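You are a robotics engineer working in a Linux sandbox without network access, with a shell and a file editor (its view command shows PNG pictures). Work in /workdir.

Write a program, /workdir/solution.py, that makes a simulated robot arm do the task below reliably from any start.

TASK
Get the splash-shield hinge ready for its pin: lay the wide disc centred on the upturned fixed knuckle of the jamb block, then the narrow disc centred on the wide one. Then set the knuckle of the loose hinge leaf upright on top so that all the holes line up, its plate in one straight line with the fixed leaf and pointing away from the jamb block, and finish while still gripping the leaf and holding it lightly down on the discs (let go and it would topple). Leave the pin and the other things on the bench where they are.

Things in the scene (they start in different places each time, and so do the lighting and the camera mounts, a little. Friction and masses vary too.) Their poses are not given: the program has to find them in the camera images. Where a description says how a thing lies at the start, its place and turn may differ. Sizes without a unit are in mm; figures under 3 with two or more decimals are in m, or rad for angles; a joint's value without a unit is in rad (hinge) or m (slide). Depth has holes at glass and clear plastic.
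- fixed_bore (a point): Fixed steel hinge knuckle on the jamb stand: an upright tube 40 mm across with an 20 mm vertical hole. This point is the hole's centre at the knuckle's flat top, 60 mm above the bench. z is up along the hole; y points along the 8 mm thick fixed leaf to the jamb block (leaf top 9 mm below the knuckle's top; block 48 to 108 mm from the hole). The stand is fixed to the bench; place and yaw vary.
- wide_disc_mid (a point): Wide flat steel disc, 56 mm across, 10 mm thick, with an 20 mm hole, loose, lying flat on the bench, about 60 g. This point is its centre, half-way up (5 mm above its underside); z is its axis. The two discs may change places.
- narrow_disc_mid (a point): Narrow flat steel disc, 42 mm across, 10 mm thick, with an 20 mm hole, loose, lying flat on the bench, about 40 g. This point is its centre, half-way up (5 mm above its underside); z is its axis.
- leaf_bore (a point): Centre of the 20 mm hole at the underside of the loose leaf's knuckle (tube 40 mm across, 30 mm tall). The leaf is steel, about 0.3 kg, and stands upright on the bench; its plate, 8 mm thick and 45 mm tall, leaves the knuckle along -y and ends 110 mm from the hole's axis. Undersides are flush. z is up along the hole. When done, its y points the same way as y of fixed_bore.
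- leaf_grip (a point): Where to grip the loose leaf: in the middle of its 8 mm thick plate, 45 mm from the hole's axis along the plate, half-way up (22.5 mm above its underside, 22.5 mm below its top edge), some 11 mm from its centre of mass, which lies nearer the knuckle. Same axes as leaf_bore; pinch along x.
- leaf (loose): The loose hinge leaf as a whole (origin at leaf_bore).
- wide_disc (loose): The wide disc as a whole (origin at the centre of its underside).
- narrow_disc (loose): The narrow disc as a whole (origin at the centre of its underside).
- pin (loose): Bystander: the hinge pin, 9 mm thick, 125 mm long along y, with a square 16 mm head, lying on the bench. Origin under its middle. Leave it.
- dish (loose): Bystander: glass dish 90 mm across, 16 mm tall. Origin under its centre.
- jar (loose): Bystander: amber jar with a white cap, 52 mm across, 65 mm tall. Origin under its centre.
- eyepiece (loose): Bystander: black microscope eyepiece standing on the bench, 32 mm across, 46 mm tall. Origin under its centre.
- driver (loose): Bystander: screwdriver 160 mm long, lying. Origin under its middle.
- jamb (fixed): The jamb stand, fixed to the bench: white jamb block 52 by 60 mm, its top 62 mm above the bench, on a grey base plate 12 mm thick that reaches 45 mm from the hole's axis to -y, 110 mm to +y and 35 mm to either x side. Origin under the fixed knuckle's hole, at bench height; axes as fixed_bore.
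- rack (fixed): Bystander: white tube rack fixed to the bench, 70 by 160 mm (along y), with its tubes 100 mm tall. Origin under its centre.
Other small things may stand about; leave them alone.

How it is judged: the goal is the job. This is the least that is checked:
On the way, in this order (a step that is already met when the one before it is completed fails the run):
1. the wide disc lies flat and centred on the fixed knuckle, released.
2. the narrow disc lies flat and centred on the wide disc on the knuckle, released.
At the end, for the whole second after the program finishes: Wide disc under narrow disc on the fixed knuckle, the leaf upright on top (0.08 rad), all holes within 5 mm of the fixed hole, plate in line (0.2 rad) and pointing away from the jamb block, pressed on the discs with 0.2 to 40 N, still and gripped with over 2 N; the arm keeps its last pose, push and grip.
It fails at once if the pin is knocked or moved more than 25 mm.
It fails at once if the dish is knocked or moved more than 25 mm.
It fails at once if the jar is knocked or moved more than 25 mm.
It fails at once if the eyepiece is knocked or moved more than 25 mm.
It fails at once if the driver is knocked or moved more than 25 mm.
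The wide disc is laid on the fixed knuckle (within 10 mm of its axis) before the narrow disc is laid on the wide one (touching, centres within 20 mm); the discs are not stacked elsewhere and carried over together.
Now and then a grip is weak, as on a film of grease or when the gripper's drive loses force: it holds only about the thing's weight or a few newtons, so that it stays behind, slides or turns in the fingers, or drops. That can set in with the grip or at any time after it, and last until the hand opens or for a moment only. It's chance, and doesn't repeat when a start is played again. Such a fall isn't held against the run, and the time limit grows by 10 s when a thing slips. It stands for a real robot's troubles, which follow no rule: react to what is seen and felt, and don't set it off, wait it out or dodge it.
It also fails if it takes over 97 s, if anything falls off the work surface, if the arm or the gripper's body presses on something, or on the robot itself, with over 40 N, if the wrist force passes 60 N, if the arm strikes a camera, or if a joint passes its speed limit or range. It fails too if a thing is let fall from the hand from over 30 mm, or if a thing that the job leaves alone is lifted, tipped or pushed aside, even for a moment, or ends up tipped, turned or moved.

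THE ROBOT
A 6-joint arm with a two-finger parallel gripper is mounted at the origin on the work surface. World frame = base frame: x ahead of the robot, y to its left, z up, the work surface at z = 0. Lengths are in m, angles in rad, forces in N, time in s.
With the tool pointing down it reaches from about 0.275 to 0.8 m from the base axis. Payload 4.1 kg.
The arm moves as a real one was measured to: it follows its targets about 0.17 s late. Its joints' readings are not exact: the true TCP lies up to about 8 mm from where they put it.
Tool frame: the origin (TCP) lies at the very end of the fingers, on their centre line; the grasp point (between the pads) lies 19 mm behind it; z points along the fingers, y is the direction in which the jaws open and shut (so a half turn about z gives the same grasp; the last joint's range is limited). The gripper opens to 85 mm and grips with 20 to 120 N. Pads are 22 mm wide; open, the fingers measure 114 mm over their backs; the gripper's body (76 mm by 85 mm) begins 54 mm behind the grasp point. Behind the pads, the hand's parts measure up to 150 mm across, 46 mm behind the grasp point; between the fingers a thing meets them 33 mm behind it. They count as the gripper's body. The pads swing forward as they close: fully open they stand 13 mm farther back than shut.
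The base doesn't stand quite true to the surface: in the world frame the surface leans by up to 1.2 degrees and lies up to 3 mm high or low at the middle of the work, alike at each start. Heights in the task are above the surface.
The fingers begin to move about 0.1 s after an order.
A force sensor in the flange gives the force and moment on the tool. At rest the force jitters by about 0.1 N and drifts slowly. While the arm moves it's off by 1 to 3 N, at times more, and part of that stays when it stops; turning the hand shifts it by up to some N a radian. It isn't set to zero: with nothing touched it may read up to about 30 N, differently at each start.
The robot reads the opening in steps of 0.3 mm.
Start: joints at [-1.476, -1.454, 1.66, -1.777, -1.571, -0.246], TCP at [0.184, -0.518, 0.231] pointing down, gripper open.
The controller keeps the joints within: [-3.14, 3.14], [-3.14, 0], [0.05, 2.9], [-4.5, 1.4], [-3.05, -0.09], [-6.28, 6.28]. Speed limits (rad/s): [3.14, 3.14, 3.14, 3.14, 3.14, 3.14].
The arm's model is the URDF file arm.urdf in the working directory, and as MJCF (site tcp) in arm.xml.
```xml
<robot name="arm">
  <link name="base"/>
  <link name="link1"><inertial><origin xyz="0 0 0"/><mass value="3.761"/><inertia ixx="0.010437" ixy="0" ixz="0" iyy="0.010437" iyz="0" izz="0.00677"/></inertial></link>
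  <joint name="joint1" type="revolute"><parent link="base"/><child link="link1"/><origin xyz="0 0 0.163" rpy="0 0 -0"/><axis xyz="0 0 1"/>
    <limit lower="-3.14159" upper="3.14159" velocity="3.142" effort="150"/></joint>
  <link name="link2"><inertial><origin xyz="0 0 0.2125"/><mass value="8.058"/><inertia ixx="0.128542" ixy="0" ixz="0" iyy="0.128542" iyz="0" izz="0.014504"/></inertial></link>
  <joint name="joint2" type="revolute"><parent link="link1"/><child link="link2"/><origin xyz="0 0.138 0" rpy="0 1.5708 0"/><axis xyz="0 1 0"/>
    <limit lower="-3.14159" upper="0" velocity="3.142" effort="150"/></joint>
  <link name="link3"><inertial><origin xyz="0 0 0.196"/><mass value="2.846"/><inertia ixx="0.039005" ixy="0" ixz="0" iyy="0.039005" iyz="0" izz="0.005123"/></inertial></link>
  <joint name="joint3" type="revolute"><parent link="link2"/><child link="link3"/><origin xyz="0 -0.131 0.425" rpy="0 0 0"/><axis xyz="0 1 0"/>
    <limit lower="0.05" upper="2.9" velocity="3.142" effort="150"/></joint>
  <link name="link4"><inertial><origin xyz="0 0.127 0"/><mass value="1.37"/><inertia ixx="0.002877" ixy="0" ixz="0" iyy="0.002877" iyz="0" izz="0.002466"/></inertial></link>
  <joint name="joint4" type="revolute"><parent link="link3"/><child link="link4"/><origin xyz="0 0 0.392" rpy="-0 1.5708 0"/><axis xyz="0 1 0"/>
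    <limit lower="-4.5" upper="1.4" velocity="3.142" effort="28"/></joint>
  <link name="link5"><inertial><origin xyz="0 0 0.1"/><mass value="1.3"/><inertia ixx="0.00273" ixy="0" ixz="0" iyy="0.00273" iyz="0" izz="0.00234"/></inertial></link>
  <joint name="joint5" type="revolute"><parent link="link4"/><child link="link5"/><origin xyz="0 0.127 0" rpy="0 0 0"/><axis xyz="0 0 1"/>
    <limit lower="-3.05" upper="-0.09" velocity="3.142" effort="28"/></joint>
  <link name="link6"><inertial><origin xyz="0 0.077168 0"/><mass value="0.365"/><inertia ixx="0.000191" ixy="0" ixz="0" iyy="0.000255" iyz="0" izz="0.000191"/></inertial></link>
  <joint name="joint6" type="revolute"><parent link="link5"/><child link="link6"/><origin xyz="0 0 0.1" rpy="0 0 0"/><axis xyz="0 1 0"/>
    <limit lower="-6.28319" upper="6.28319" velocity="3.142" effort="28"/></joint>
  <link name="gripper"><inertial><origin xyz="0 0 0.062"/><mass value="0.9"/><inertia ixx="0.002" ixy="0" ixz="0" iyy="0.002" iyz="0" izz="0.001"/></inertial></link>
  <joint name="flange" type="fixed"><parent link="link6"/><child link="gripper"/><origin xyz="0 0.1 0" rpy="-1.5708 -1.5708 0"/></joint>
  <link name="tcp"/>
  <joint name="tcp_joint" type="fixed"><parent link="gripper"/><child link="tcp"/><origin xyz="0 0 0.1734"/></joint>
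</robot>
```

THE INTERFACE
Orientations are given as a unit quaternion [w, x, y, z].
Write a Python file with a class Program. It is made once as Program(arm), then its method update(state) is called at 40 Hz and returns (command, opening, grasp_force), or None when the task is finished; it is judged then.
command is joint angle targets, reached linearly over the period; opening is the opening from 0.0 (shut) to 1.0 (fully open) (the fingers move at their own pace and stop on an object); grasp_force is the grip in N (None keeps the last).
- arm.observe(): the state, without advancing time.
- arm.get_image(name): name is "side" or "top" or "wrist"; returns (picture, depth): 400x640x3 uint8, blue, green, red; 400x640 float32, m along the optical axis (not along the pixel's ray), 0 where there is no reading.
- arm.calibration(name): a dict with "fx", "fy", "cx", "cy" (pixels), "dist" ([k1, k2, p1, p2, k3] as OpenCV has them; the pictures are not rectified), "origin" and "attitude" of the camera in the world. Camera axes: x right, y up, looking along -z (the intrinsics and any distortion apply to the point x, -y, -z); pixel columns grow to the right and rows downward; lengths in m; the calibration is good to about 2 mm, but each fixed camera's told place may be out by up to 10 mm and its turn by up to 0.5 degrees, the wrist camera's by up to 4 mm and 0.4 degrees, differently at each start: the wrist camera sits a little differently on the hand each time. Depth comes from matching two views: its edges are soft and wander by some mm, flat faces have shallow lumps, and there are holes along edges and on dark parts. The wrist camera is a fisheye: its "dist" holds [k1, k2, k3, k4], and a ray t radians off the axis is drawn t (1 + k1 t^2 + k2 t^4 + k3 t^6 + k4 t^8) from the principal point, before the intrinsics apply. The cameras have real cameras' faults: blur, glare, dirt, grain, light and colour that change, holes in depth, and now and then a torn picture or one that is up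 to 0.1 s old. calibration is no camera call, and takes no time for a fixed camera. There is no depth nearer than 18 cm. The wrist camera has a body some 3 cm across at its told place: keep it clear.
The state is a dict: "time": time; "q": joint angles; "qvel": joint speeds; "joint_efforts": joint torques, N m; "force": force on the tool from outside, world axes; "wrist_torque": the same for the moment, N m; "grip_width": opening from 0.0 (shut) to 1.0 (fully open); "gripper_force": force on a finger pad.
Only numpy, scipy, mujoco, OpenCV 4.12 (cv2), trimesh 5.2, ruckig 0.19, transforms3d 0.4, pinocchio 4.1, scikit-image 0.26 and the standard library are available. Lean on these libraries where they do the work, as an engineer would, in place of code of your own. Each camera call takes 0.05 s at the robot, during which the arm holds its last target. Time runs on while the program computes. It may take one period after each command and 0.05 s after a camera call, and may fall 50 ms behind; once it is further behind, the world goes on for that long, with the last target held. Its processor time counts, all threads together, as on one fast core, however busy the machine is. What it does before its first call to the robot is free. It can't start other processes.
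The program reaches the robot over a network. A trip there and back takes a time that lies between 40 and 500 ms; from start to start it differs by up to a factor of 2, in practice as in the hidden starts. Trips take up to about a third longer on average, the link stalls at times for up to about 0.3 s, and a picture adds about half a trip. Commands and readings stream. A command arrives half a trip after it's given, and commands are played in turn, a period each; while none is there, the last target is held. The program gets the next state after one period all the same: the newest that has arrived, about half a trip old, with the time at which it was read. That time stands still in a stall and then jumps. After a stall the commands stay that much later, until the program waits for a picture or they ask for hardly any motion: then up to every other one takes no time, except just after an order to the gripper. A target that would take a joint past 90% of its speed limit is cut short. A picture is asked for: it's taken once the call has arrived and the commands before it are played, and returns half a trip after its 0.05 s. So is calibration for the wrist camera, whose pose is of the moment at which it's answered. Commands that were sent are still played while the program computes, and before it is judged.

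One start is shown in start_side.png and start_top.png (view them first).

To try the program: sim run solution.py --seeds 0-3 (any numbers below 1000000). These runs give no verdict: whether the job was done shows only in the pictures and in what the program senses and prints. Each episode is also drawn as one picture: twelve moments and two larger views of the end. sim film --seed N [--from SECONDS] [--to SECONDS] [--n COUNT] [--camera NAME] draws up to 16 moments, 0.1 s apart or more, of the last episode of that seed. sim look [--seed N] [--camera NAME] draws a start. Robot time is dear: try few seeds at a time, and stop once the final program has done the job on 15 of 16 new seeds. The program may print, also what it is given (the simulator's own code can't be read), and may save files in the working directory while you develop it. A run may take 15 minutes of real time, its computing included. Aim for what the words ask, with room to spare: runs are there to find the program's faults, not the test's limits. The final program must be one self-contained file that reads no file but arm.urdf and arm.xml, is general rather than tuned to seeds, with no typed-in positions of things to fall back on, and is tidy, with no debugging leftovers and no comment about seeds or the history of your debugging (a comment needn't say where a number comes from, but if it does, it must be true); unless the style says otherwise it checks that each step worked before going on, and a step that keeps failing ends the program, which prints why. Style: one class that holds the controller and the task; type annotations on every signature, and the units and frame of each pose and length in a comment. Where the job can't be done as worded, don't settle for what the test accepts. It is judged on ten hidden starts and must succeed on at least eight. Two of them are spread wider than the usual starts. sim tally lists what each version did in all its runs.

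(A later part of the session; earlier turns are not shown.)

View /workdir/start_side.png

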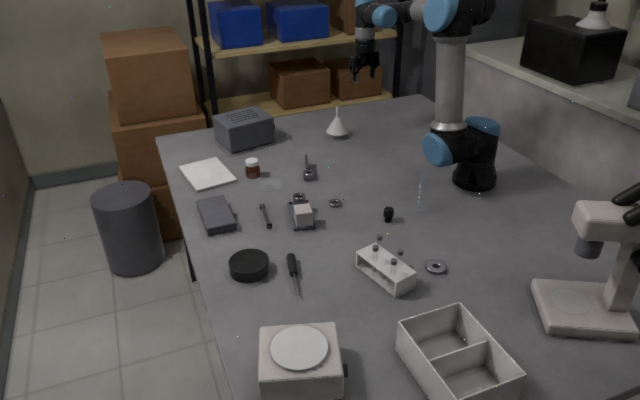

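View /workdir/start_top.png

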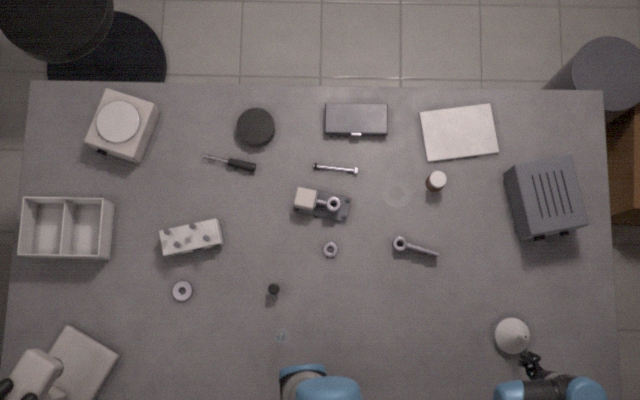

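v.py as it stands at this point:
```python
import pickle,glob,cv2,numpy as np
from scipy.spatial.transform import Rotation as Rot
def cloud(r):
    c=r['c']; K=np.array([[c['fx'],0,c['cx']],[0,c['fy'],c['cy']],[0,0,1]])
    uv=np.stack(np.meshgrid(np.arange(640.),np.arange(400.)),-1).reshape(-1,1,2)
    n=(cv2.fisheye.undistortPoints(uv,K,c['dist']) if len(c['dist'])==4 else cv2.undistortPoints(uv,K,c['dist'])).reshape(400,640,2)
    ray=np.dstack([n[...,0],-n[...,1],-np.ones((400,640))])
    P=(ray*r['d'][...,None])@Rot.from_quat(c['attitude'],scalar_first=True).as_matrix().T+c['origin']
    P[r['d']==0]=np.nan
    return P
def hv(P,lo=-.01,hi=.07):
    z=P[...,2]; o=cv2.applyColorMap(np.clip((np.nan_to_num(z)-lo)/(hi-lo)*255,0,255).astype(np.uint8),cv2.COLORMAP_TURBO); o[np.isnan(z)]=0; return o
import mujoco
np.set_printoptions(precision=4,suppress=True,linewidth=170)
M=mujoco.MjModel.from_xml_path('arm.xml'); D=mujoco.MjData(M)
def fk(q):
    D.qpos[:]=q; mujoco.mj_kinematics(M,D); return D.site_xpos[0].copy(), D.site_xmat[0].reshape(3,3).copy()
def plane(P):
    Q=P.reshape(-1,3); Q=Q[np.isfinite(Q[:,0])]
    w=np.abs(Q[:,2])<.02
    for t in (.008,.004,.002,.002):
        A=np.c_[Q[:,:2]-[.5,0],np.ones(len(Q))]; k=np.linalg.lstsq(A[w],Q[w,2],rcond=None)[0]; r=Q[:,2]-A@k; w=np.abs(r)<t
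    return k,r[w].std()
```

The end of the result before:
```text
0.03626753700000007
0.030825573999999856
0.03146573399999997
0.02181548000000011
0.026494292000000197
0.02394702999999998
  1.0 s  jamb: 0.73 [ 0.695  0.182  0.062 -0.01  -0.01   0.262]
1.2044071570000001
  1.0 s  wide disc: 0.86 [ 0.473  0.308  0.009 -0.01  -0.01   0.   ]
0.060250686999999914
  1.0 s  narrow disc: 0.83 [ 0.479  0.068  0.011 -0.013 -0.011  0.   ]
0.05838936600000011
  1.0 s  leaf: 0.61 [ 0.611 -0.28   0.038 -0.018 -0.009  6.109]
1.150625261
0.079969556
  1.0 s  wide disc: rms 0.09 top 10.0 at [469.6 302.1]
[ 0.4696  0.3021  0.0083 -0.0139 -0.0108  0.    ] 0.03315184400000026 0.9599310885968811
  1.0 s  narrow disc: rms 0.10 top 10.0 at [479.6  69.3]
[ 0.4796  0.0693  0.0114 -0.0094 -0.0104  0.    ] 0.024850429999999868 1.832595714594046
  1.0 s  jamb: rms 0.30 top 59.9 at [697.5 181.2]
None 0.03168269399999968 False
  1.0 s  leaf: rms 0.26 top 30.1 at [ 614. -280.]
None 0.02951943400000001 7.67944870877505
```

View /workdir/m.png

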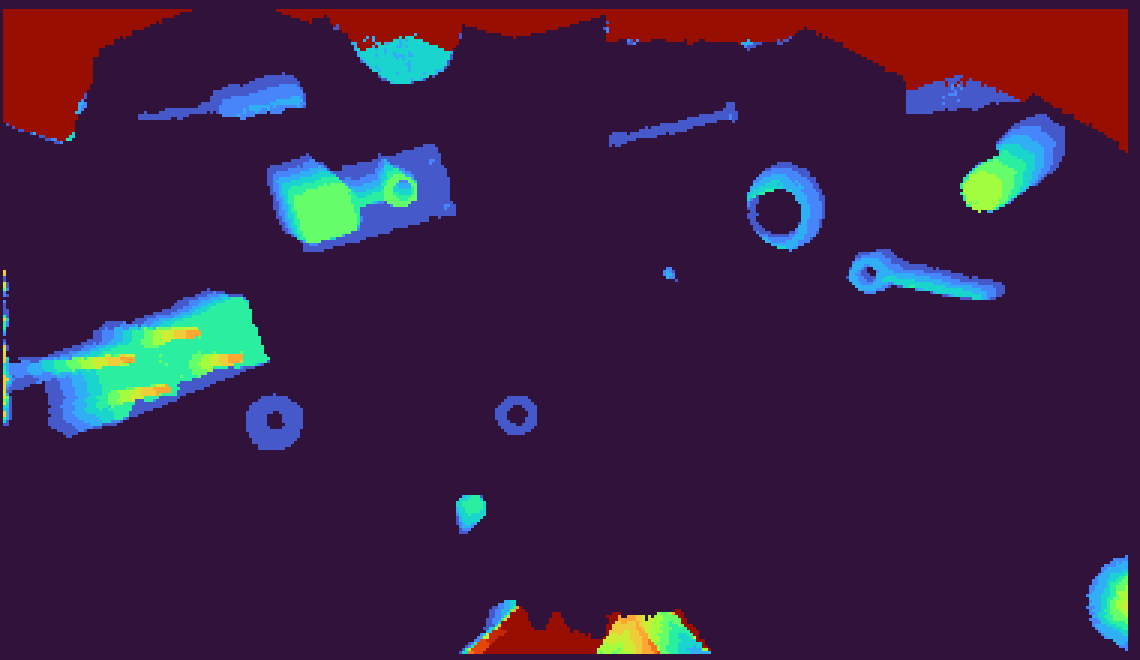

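```bash
cd /workdir; sed -i 's/rms > 0.25/rms > 0.35/' solution.py; cat solution.py dbg.py > dev.py; sim run dev.py --seeds 1
```

```text
seed 1: ran (53.84 s, 0.82 s of it while the program computed)
  peaks (forces smoothed over 0.04 s; joint_speed as a share of its limit): {'wrist_N': 16.96, 'joint_speed': 0.7}
  printed:
    cam [0.06837334 0.0183084  0.14280793]
      5.4 s  jamb: 0.67 [ 0.701  0.182  0.062 -0.005 -0.013  0.262]
      5.4 s  wide disc: 0.85 [ 0.479  0.308  0.008 -0.005 -0.013  0.   ]
      5.4 s  narrow disc: 0.81 [ 0.485  0.068  0.011 -0.01  -0.014  0.   ]
      5.4 s  leaf: 0.75 [ 0.62  -0.28   0.038 -0.015 -0.014  6.109]
      7.6 s  jamb: rms 0.13 top 60.3 at [704.9 179.8]
     10.3 s  jamb: rms 0.13 top 60.3 at [698.3 173. ]
     10.3 s  camera offset [-2.3  4.1] mm
     12.4 s  wide disc: rms 0.09 top 10.1 at [474.5 305.9]
     15.9 s  bench felt +0.7 mm from where it is seen
     17.0 s  wide disc gripped at 54.1 mm, 40 N
     23.9 s  wide disc touched after 0.0013886046708890107
     26.5 s  wide disc: rms 0.13 top 70.5 at [701.7 176.2]
     26.5 s  wide disc laid, off by [ 0.3 -0.3 -0. ] mm
     28.6 s  narrow disc: rms 0.11 top 10.1 at [480.   63.8]
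     30.8 s  narrow disc gripped at 40.0 mm, 39 N
     37.3 s  narrow disc touched after 0.0016655010354077948
     39.8 s  narrow disc: rms 0.12 top 80.6 at [701.3 176.6]
     39.8 s  narrow disc laid, off by [-0.  -0.1 -0.1] mm
     42.0 s  leaf: rms 0.11 top 30.2 at [ 615.7 -285.8]
     44.2 s  leaf gripped at 6.7 mm, 100 N
     50.3 s  leaf touched after 0.002634014036584193
     52.5 s  done
    saved data/r216092_3078.pkl
seed 1 drawn, picture: /workdir/pics/film_2_1.png
1 run
```

View /workdir/pics/film_2_1.png

```bash
cd /workdir; cat >> v.py <<'E'
def load(f): return pickle.load(open(f if '/' in f else glob.glob('data/*'+f+'*')[0],'rb'))
def sheet(d,idx,out='m.png',box=(60,340,190,490),cols=4,z=1.5):
    T=[]
    for i in idx:
        r=d['rec'][i]; im=r['im'].copy(); im=np.clip(im*(110./np.median(im[80:220,200:480])),0,255).astype(np.uint8)
        dd=cv2.applyColorMap(np.clip((r['d']-.15)/.15*255,0,255).astype(np.uint8),cv2.COLORMAP_TURBO); dd[r['d']==0]=0
        t=cv2.resize(np.vstack([x[box[0]:box[1],box[2]:box[3]] for x in (im,dd)]),None,fx=z,fy=z,interpolation=cv2.INTER_CUBIC)
        cv2.putText(t,f"{i} t={r['st']['time']:.1f}",(3,14),0,.5,(0,255,255),1); T.append(t)
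    while len(T)%cols: T.append(T[0]*0)
    cv2.imwrite(out,np.vstack([np.hstack(T[i:i+cols]) for i in range(0,len(T),cols)]))
def trace(d,a,b,k=1):
    for st,h,o in d['log'][::k]:
        if a<=st['time']<=b: print(f"{st['time']:.3f} cmd {h[2]*1e3:.2f} z {fk(st['q'])[0][2]*1e3:.2f}",st['force'].round(1),st['wrist_torque'].round(3),f"w {st['grip_width']*85:.1f} g {st['gripper_force']:.1f}")
E
python3 -c "
from v import *
d=load('r216092'); print(len(d['rec']))
sheet(d,[4,6,8,9,10,11,13,15,17,18,19,20,21,22,23,24][:16],cols=6,z=1,box=(80,340,200,470))
trace(d,14.9,17.1,2);print();trace(d,23.2,24.4,2);print(); trace(d,49.4,52.6,2)"
```

View /workdir/m.png

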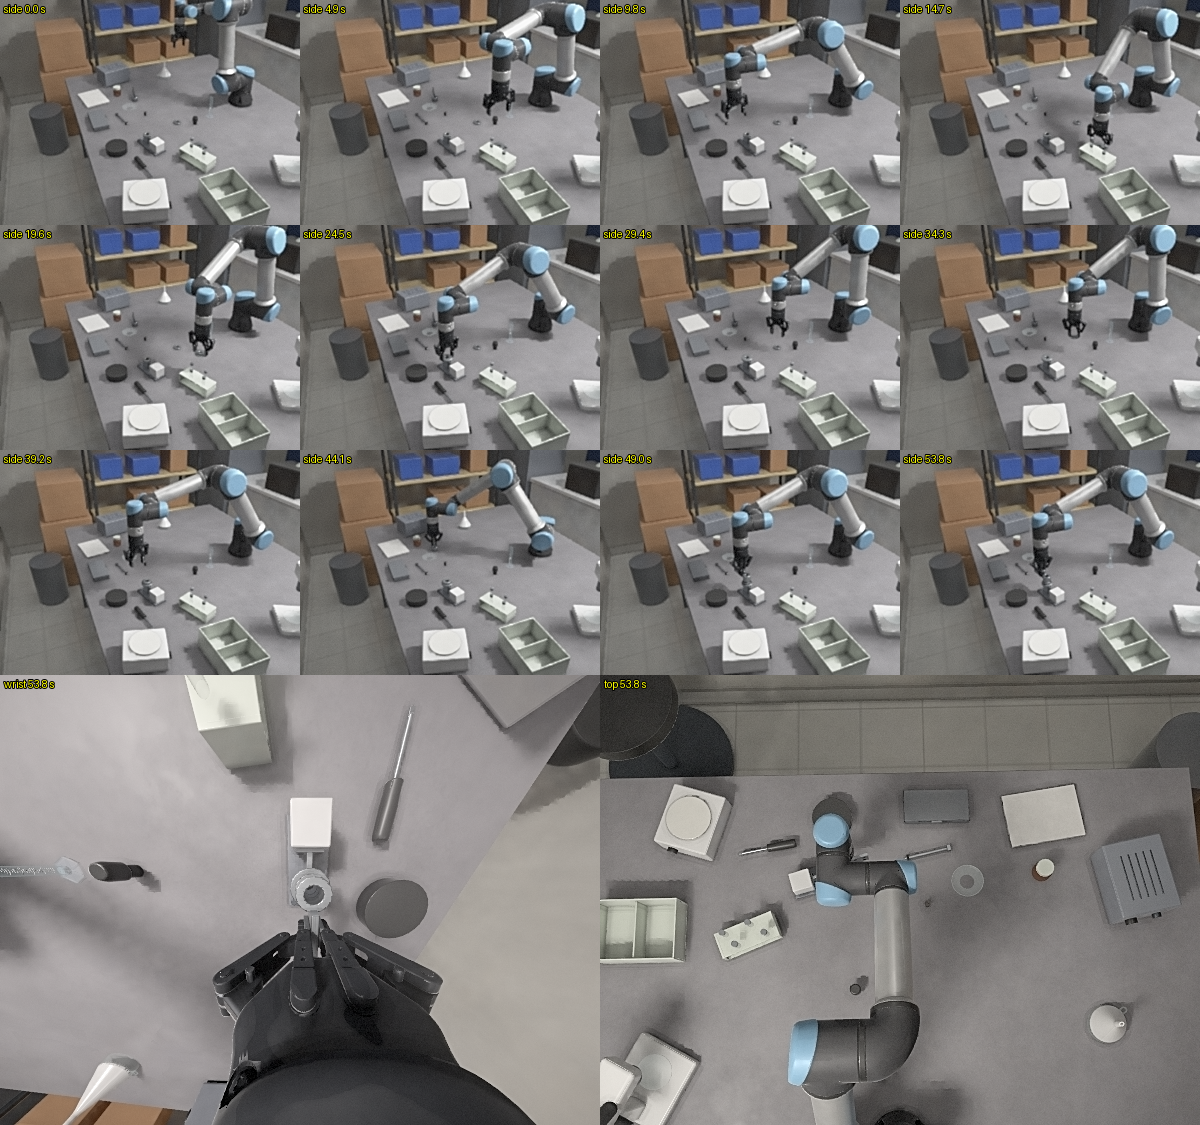

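```text
25
14.900 cmd -5.79 z -4.59 [ 2.6 -0.1 -4.7] [ 0.03   0.074 -0.007] w 72.0 g 0.0
14.942 cmd -6.00 z -4.80 [ 2.2 -0.2 -4.7] [ 0.028  0.065 -0.005] w 72.0 g 0.0
14.992 cmd -6.24 z -5.04 [ 2.6 -0.1 -4.5] [ 0.029  0.061 -0.01 ] w 72.0 g 0.0
15.042 cmd -6.46 z -5.26 [ 2.7 -0.4 -4.6] [ 0.027  0.069 -0.017] w 72.0 g 0.0
15.092 cmd -6.72 z -5.52 [ 2.5 -0.7 -4.3] [ 0.023  0.068 -0.016] w 72.0 g 0.0
15.142 cmd -6.94 z -5.74 [ 2.5 -0.8 -4.4] [ 0.026  0.065 -0.018] w 72.0 g 0.0
15.192 cmd -7.19 z -5.99 [ 2.3 -0.8 -4.9] [ 0.023  0.06  -0.019] w 72.0 g 0.0
15.242 cmd -7.42 z -6.22 [ 2.7 -0.4 -4.8] [ 0.022  0.068 -0.016] w 72.0 g 0.0
15.300 cmd -7.68 z -6.49 [ 2.1 -0.3 -5.1] [ 0.028  0.066 -0.014] w 72.0 g 0.0
15.342 cmd -7.89 z -6.69 [ 2.7 -0.6 -5.2] [ 0.021  0.067 -0.013] w 72.0 g 0.0
15.392 cmd -8.12 z -6.92 [ 2.6 -0.7 -4.7] [ 0.024  0.069 -0.019] w 72.0 g 0.0
15.442 cmd -8.36 z -7.16 [ 2.8 -0.7 -4.3] [ 0.026  0.066 -0.015] w 72.0 g 0.0
15.500 cmd -8.64 z -7.44 [ 2.8 -0.7 -4.9] [ 0.026  0.066 -0.012] w 72.0 g 0.0
15.533 cmd -8.80 z -7.60 [ 2.5 -0.5 -4.9] [ 0.026  0.072 -0.024] w 72.0 g 0.0
15.533 cmd -8.80 z -7.60 [ 2.5 -0.5 -4.9] [ 0.026  0.072 -0.024] w 72.0 g 0.0
15.642 cmd -9.10 z -8.12 [ 2.2 -0.7 -5. ] [ 0.023  0.069 -0.016] w 72.0 g 0.0
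15.700 cmd -9.40 z -8.36 [ 2.4 -1.1 -5.2] [ 0.03   0.062 -0.021] w 72.0 g 0.0
15.750 cmd -9.70 z -8.52 [ 2.2 -0.3 -5.2] [ 0.027  0.065 -0.018] w 72.0 g 0.0
15.792 cmd -9.87 z -8.67 [ 2.5 -0.5 -5. ] [ 0.029  0.067 -0.019] w 72.0 g 0.0
15.850 cmd -10.11 z -8.91 [ 1.6 -0.7 -1.8] [-0.162  0.191 -0.049] w 72.0 g 1.6
15.900 cmd -8.82 z -9.01 [-2.1 -1.7  4. ] [-0.617  1.093 -0.189] w 72.0 g 4.5
15.942 cmd -7.97 z -9.05 [-4.4 -2.9  8.6] [-0.922  1.725 -0.19 ] w 72.0 g 6.7
15.992 cmd -6.32 z -9.08 [-6.4 -3.9 12.1] [-1.156  2.236 -0.205] w 72.0 g 8.5
16.050 cmd -4.57 z -8.99 [-1.9 -1.8  1.9] [-0.569  1.007 -0.184] w 72.0 g 3.4
16.100 cmd -3.48 z -8.81 [ 2.1 -0.8 -5.1] [ 0.03   0.066 -0.013] w 72.0 g 0.0
16.142 cmd -3.24 z -8.37 [ 1.9 -0.7 -5.5] [ 0.022  0.068 -0.014] w 72.0 g 0.0
16.192 cmd -3.24 z -7.38 [ 2.1 -0.7 -5.3] [ 0.025  0.068 -0.019] w 72.0 g 0.0
16.250 cmd -3.24 z -5.94 [ 2.2 -0.2 -5.3] [ 0.023  0.068 -0.011] w 72.0 g 0.0
16.300 cmd -3.24 z -4.86 [ 2.4  0.2 -4.9] [ 0.034  0.072 -0.01 ] w 72.0 g 0.0
16.350 cmd -3.24 z -4.16 [ 2.3 -0.6 -5. ] [ 0.021  0.073 -0.015] w 72.0 g 0.0
16.400 cmd -3.24 z -3.74 [ 2.6 -0.7 -5.1] [ 0.022  0.071 -0.024] w 72.0 g 0.0
16.442 cmd -3.24 z -3.54 [ 2.5 -0.6 -5.1] [ 0.025  0.07  -0.02 ] w 72.0 g 0.0
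16.492 cmd -3.24 z -3.40 [ 2.2 -0.5 -4.9] [ 0.02   0.069 -0.013] w 72.0 g 0.0
16.550 cmd -3.24 z -3.32 [ 2.1 -0.3 -5.2] [ 0.016  0.076 -0.015] w 72.0 g 0.0
16.600 cmd -3.24 z -3.28 [ 2.4 -0.5 -5.2] [ 0.029  0.071 -0.019] w 72.0 g 0.0
16.642 cmd -3.24 z -3.27 [ 2.8 -0.5 -5.1] [ 0.027  0.073 -0.01 ] w 72.0 g 0.0
16.692 cmd -3.24 z -3.26 [ 2.5 -0.6 -4.8] [ 0.024  0.069 -0.022] w 72.0 g 0.0
16.750 cmd -3.24 z -3.24 [ 2.2 -0.4 -4.9] [ 0.028  0.061 -0.011] w 68.6 g 0.0
16.792 cmd -3.24 z -3.25 [ 2.3 -0.4 -5. ] [ 0.03   0.071 -0.016] w 62.7 g 0.0
16.842 cmd -3.24 z -3.24 [-1.3 -1.7 12.5] [-0.294  1.101 -0.046] w 55.5 g 17.7
16.900 cmd -3.24 z -2.65 [ 2.  -0.5  2.9] [-0.001  0.315 -0.014] w 54.1 g 40.4
16.942 cmd -3.24 z -2.63 [ 1.9 -0.5  3. ] [ 0.031  0.274 -0.009] w 54.1 g 40.4
16.992 cmd -3.24 z -2.64 [ 2.  -0.5  2.6] [ 0.034  0.273 -0.014] w 54.1 g 40.4
17.042 cmd -3.24 z -2.64 [ 1.8 -0.7  2.6] [ 0.037  0.278 -0.011] w 54.1 g 40.5
17.092 cmd -3.24 z -2.64 [ 1.9 -0.6  2.7] [ 0.033  0.277 -0.012] w 54.1 g 40.5

23.342 cmd 62.35 z 62.28 [-6.6  0.8 -5. ] [-0.016  0.041  0.101] w 53.9 g 42.2
23.400 cmd 62.35 z 62.29 [-6.2  0.8 -5.1] [-0.015  0.032  0.109] w 53.9 g 42.2
23.450 cmd 62.05 z 62.28 [-6.3  1.1 -4.9] [-0.019  0.037  0.11 ] w 53.9 g 42.2
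23.500 cmd 61.75 z 62.28 [-6.6  1.  -4.9] [-0.014  0.039  0.105] w 53.9 g 42.2
23.550 cmd 61.45 z 62.27 [-6.1  0.9 -4.7] [-0.024  0.038  0.108] w 53.9 g 42.2
23.592 cmd 61.15 z 62.23 [-6.4  0.9 -4.8] [-0.022  0.031  0.11 ] w 53.9 g 42.2
23.642 cmd 60.90 z 62.10 [-6.5  0.8 -4.9] [-0.017  0.036  0.103] w 53.9 g 42.2
23.700 cmd 60.67 z 61.87 [-6.2  1.  -5.3] [-0.018  0.036  0.096] w 53.9 g 42.2
23.742 cmd 60.46 z 61.66 [-6.3  0.5 -5.2] [-0.024  0.036  0.096] w 53.9 g 42.2
23.792 cmd 60.18 z 61.38 [-6.1  0.6 -4.9] [-0.022  0.04   0.092] w 53.9 g 42.2
23.850 cmd 59.90 z 61.09 [-6.4  0.2 -3.1] [-0.043  0.111  0.096] w 53.9 g 42.4
23.892 cmd 59.81 z 61.01 [-6.5  0.5 -1.9] [-0.04   0.197  0.094] w 53.9 g 42.4
23.950 cmd 60.96 z 60.96 [-6.9  1.1  0.2] [-0.067  0.336  0.093] w 53.9 g 42.6
23.992 cmd 60.96 z 60.93 [-7.3  1.   1.6] [-0.084  0.438  0.096] w 53.9 g 42.8
24.042 cmd 60.96 z 60.89 [-7.6  0.8  3.1] [-0.104  0.536  0.087] w 53.9 g 42.9
24.092 cmd 60.96 z 60.94 [-6.9  0.8  1.2] [-0.077  0.337  0.095] w 53.9 g 42.8
24.142 cmd 60.96 z 61.01 [-5.6  1.  -2.2] [-0.013 -0.079  0.105] w 53.9 g 42.5
24.200 cmd 60.96 z 61.03 [-5.8  0.7 -2.7] [-0.019 -0.038  0.101] w 53.9 g 42.4
24.242 cmd 60.96 z 61.05 [-5.9  0.5 -3.3] [-0.023 -0.03   0.109] w 53.9 g 42.3
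24.292 cmd 60.96 z 61.06 [-6.   0.5 -3.6] [-0.013 -0.028  0.106] w 53.9 g 42.3

49.558 cmd 92.19 z 91.79 [-6.   0.3 -7.4] [-0.058  0.026  0.099] w 6.7 g 99.2
49.600 cmd 92.19 z 91.80 [-6.   0.4 -7.7] [-0.06   0.026  0.101] w 6.7 g 99.2
49.650 cmd 91.89 z 91.80 [-6.   0.6 -7.6] [-0.067  0.016  0.097] w 6.7 g 99.2
49.708 cmd 91.59 z 91.80 [-6.   0.3 -7.7] [-0.065  0.025  0.104] w 6.7 g 99.2
49.758 cmd 91.29 z 91.78 [-6.2  0.2 -7.4] [-0.064  0.027  0.106] w 6.7 g 99.2
49.800 cmd 90.99 z 91.76 [-6.   0.4 -7.6] [-0.057  0.027  0.098] w 6.7 g 99.2
49.858 cmd 90.69 z 91.59 [-5.9  0.1 -7. ] [-0.069  0.021  0.107] w 6.7 g 99.2
49.900 cmd 90.39 z 91.43 [-6.1  0.1 -7.1] [-0.067  0.023  0.105] w 6.7 g 99.2
49.958 cmd 90.09 z 91.13 [-6.6  0.5 -7.3] [-0.058  0.026  0.102] w 6.7 g 99.2
50.000 cmd 89.79 z 90.91 [-6.1  0.5 -7.3] [-0.058  0.024  0.104] w 6.7 g 99.2
50.058 cmd 89.49 z 90.57 [-6.3  0.3 -7.3] [-0.062  0.026  0.108] w 6.7 g 99.2
50.100 cmd 89.19 z 90.33 [-5.9  0.4 -7.5] [-0.057  0.021  0.101] w 6.7 g 99.2
50.150 cmd 88.89 z 90.03 [-6.1  0.1 -7.4] [-0.058  0.025  0.106] w 6.7 g 99.2
50.208 cmd 88.59 z 89.69 [-6.5 -0.1 -6.5] [-0.084  0.04   0.102] w 6.7 g 99.2
50.258 cmd 89.56 z 89.55 [-6.7  0.  -3.5] [0.018 0.195 0.125] w 6.7 g 99.4
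50.467 cmd 89.56 z 89.53 [-6.2  0.6 -2.7] [0.167 0.005 0.111] w 6.7 g 99.9
50.517 cmd 89.56 z 89.55 [-5.9  0.6 -3.6] [ 0.165 -0.108  0.093] w 6.7 g 99.8
50.558 cmd 89.56 z 89.56 [-5.8  0.6 -3.9] [ 0.143 -0.112  0.092] w 6.7 g 99.7
50.617 cmd 89.56 z 89.57 [-5.8  0.3 -4.2] [ 0.133 -0.116  0.091] w 6.7 g 99.7
50.658 cmd 89.56 z 89.57 [-5.8  0.6 -3.9] [ 0.122 -0.113  0.087] w 6.7 g 99.7
50.708 cmd 89.56 z 89.57 [-5.9  0.4 -4.2] [ 0.126 -0.112  0.085] w 6.7 g 99.7
50.758 cmd 89.56 z 89.57 [-5.9  0.4 -4.2] [ 0.119 -0.114  0.092] w 6.7 g 99.7
50.808 cmd 89.56 z 89.57 [-5.6  0.6 -4. ] [ 0.129 -0.119  0.089] w 6.7 g 99.7
50.858 cmd 89.56 z 89.58 [-5.8  0.5 -4.1] [ 0.123 -0.123  0.089] w 6.7 g 99.7
50.908 cmd 89.56 z 89.57 [-5.7  0.6 -4.1] [ 0.121 -0.119  0.086] w 6.7 g 99.7
50.967 cmd 89.56 z 89.57 [-5.8  0.5 -4. ] [ 0.116 -0.124  0.089] w 6.7 g 99.7
51.008 cmd 89.56 z 89.57 [-5.5  0.6 -4.4] [ 0.122 -0.123  0.087] w 6.7 g 99.7
51.058 cmd 89.56 z 89.57 [-5.7  0.7 -4.1] [ 0.122 -0.121  0.089] w 6.7 g 99.7
51.117 cmd 89.56 z 89.59 [-5.9  0.6 -4.5] [ 0.123 -0.121  0.086] w 6.7 g 99.7
51.158 cmd 89.56 z 89.58 [-6.   0.7 -4.1] [ 0.129 -0.123  0.087] w 6.7 g 99.7
51.208 cmd 89.56 z 89.58 [-5.9  0.5 -4.3] [ 0.122 -0.125  0.091] w 6.7 g 99.7
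51.267 cmd 89.56 z 89.56 [-6.   0.5 -4.2] [ 0.123 -0.125  0.085] w 6.7 g 99.7
51.317 cmd 89.56 z 89.57 [-5.6  0.4 -3.8] [ 0.125 -0.117  0.089] w 6.7 g 99.7
51.367 cmd 89.56 z 89.57 [-5.7  0.4 -4.1] [ 0.116 -0.118  0.088] w 6.7 g 99.7
51.417 cmd 89.56 z 89.56 [-5.5  0.6 -4.3] [ 0.126 -0.118  0.093] w 6.7 g 99.7
51.458 cmd 89.56 z 89.56 [-5.6  0.7 -4.1] [ 0.126 -0.122  0.094] w 6.7 g 99.7
51.508 cmd 89.56 z 89.58 [-5.7  0.4 -4. ] [ 0.126 -0.121  0.089] w 6.7 g 99.7
51.567 cmd 89.56 z 89.57 [-5.6  0.5 -4.1] [ 0.121 -0.124  0.088] w 6.7 g 99.7
51.608 cmd 89.56 z 89.59 [-5.6  0.5 -4.3] [ 0.123 -0.129  0.09 ] w 6.7 g 99.7
51.667 cmd 89.56 z 89.58 [-6.   0.8 -4.1] [ 0.128 -0.125  0.092] w 6.7 g 99.7
51.717 cmd 89.56 z 89.58 [-5.7  0.4 -4.2] [ 0.12  -0.12   0.084] w 6.7 g 99.7
51.767 cmd 89.56 z 89.57 [-5.8  0.4 -4.2] [ 0.13  -0.124  0.088] w 6.7 g 99.7
51.808 cmd 89.56 z 89.57 [-5.7  0.8 -4.2] [ 0.12  -0.125  0.088] w 6.7 g 99.7
51.867 cmd 89.56 z 89.57 [-5.5  0.3 -4.1] [ 0.124 -0.125  0.088] w 6.7 g 99.7
51.917 cmd 89.56 z 89.58 [-5.7  0.6 -3.9] [ 0.12  -0.121  0.083] w 6.7 g 99.7
51.958 cmd 89.56 z 89.57 [-5.9  0.6 -3.9] [ 0.122 -0.123  0.087] w 6.7 g 99.7
52.008 cmd 89.56 z 89.58 [-5.8  0.4 -4.1] [ 0.125 -0.121  0.088] w 6.7 g 99.7
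52.067 cmd 89.56 z 89.58 [-5.8  0.3 -4.1] [ 0.122 -0.115  0.092] w 6.7 g 99.7
52.117 cmd 89.56 z 89.57 [-5.8  0.4 -4.2] [ 0.124 -0.122  0.09 ] w 6.7 g 99.7
52.167 cmd 89.56 z 89.58 [-5.8  0.4 -4.3] [ 0.124 -0.125  0.091] w 6.7 g 99.7
52.208 cmd 89.56 z 89.57 [-5.7  0.6 -4.2] [ 0.125 -0.119  0.086] w 6.7 g 99.7
52.258 cmd 89.56 z 89.58 [-5.6  0.5 -4. ] [ 0.128 -0.126  0.085] w 6.7 g 99.7
52.317 cmd 89.56 z 89.57 [-5.7  0.5 -4.3] [ 0.122 -0.118  0.085] w 6.7 g 99.7
52.358 cmd 89.56 z 89.56 [-5.6  0.5 -4.1] [ 0.121 -0.126  0.082] w 6.7 g 99.7
52.408 cmd 89.56 z 89.58 [-5.9  0.5 -4.4] [ 0.122 -0.127  0.089] w 6.7 g 99.7
52.467 cmd 89.56 z 89.57 [-5.8  0.3 -4.2] [ 0.112 -0.118  0.083] w 6.7 g 99.7
```

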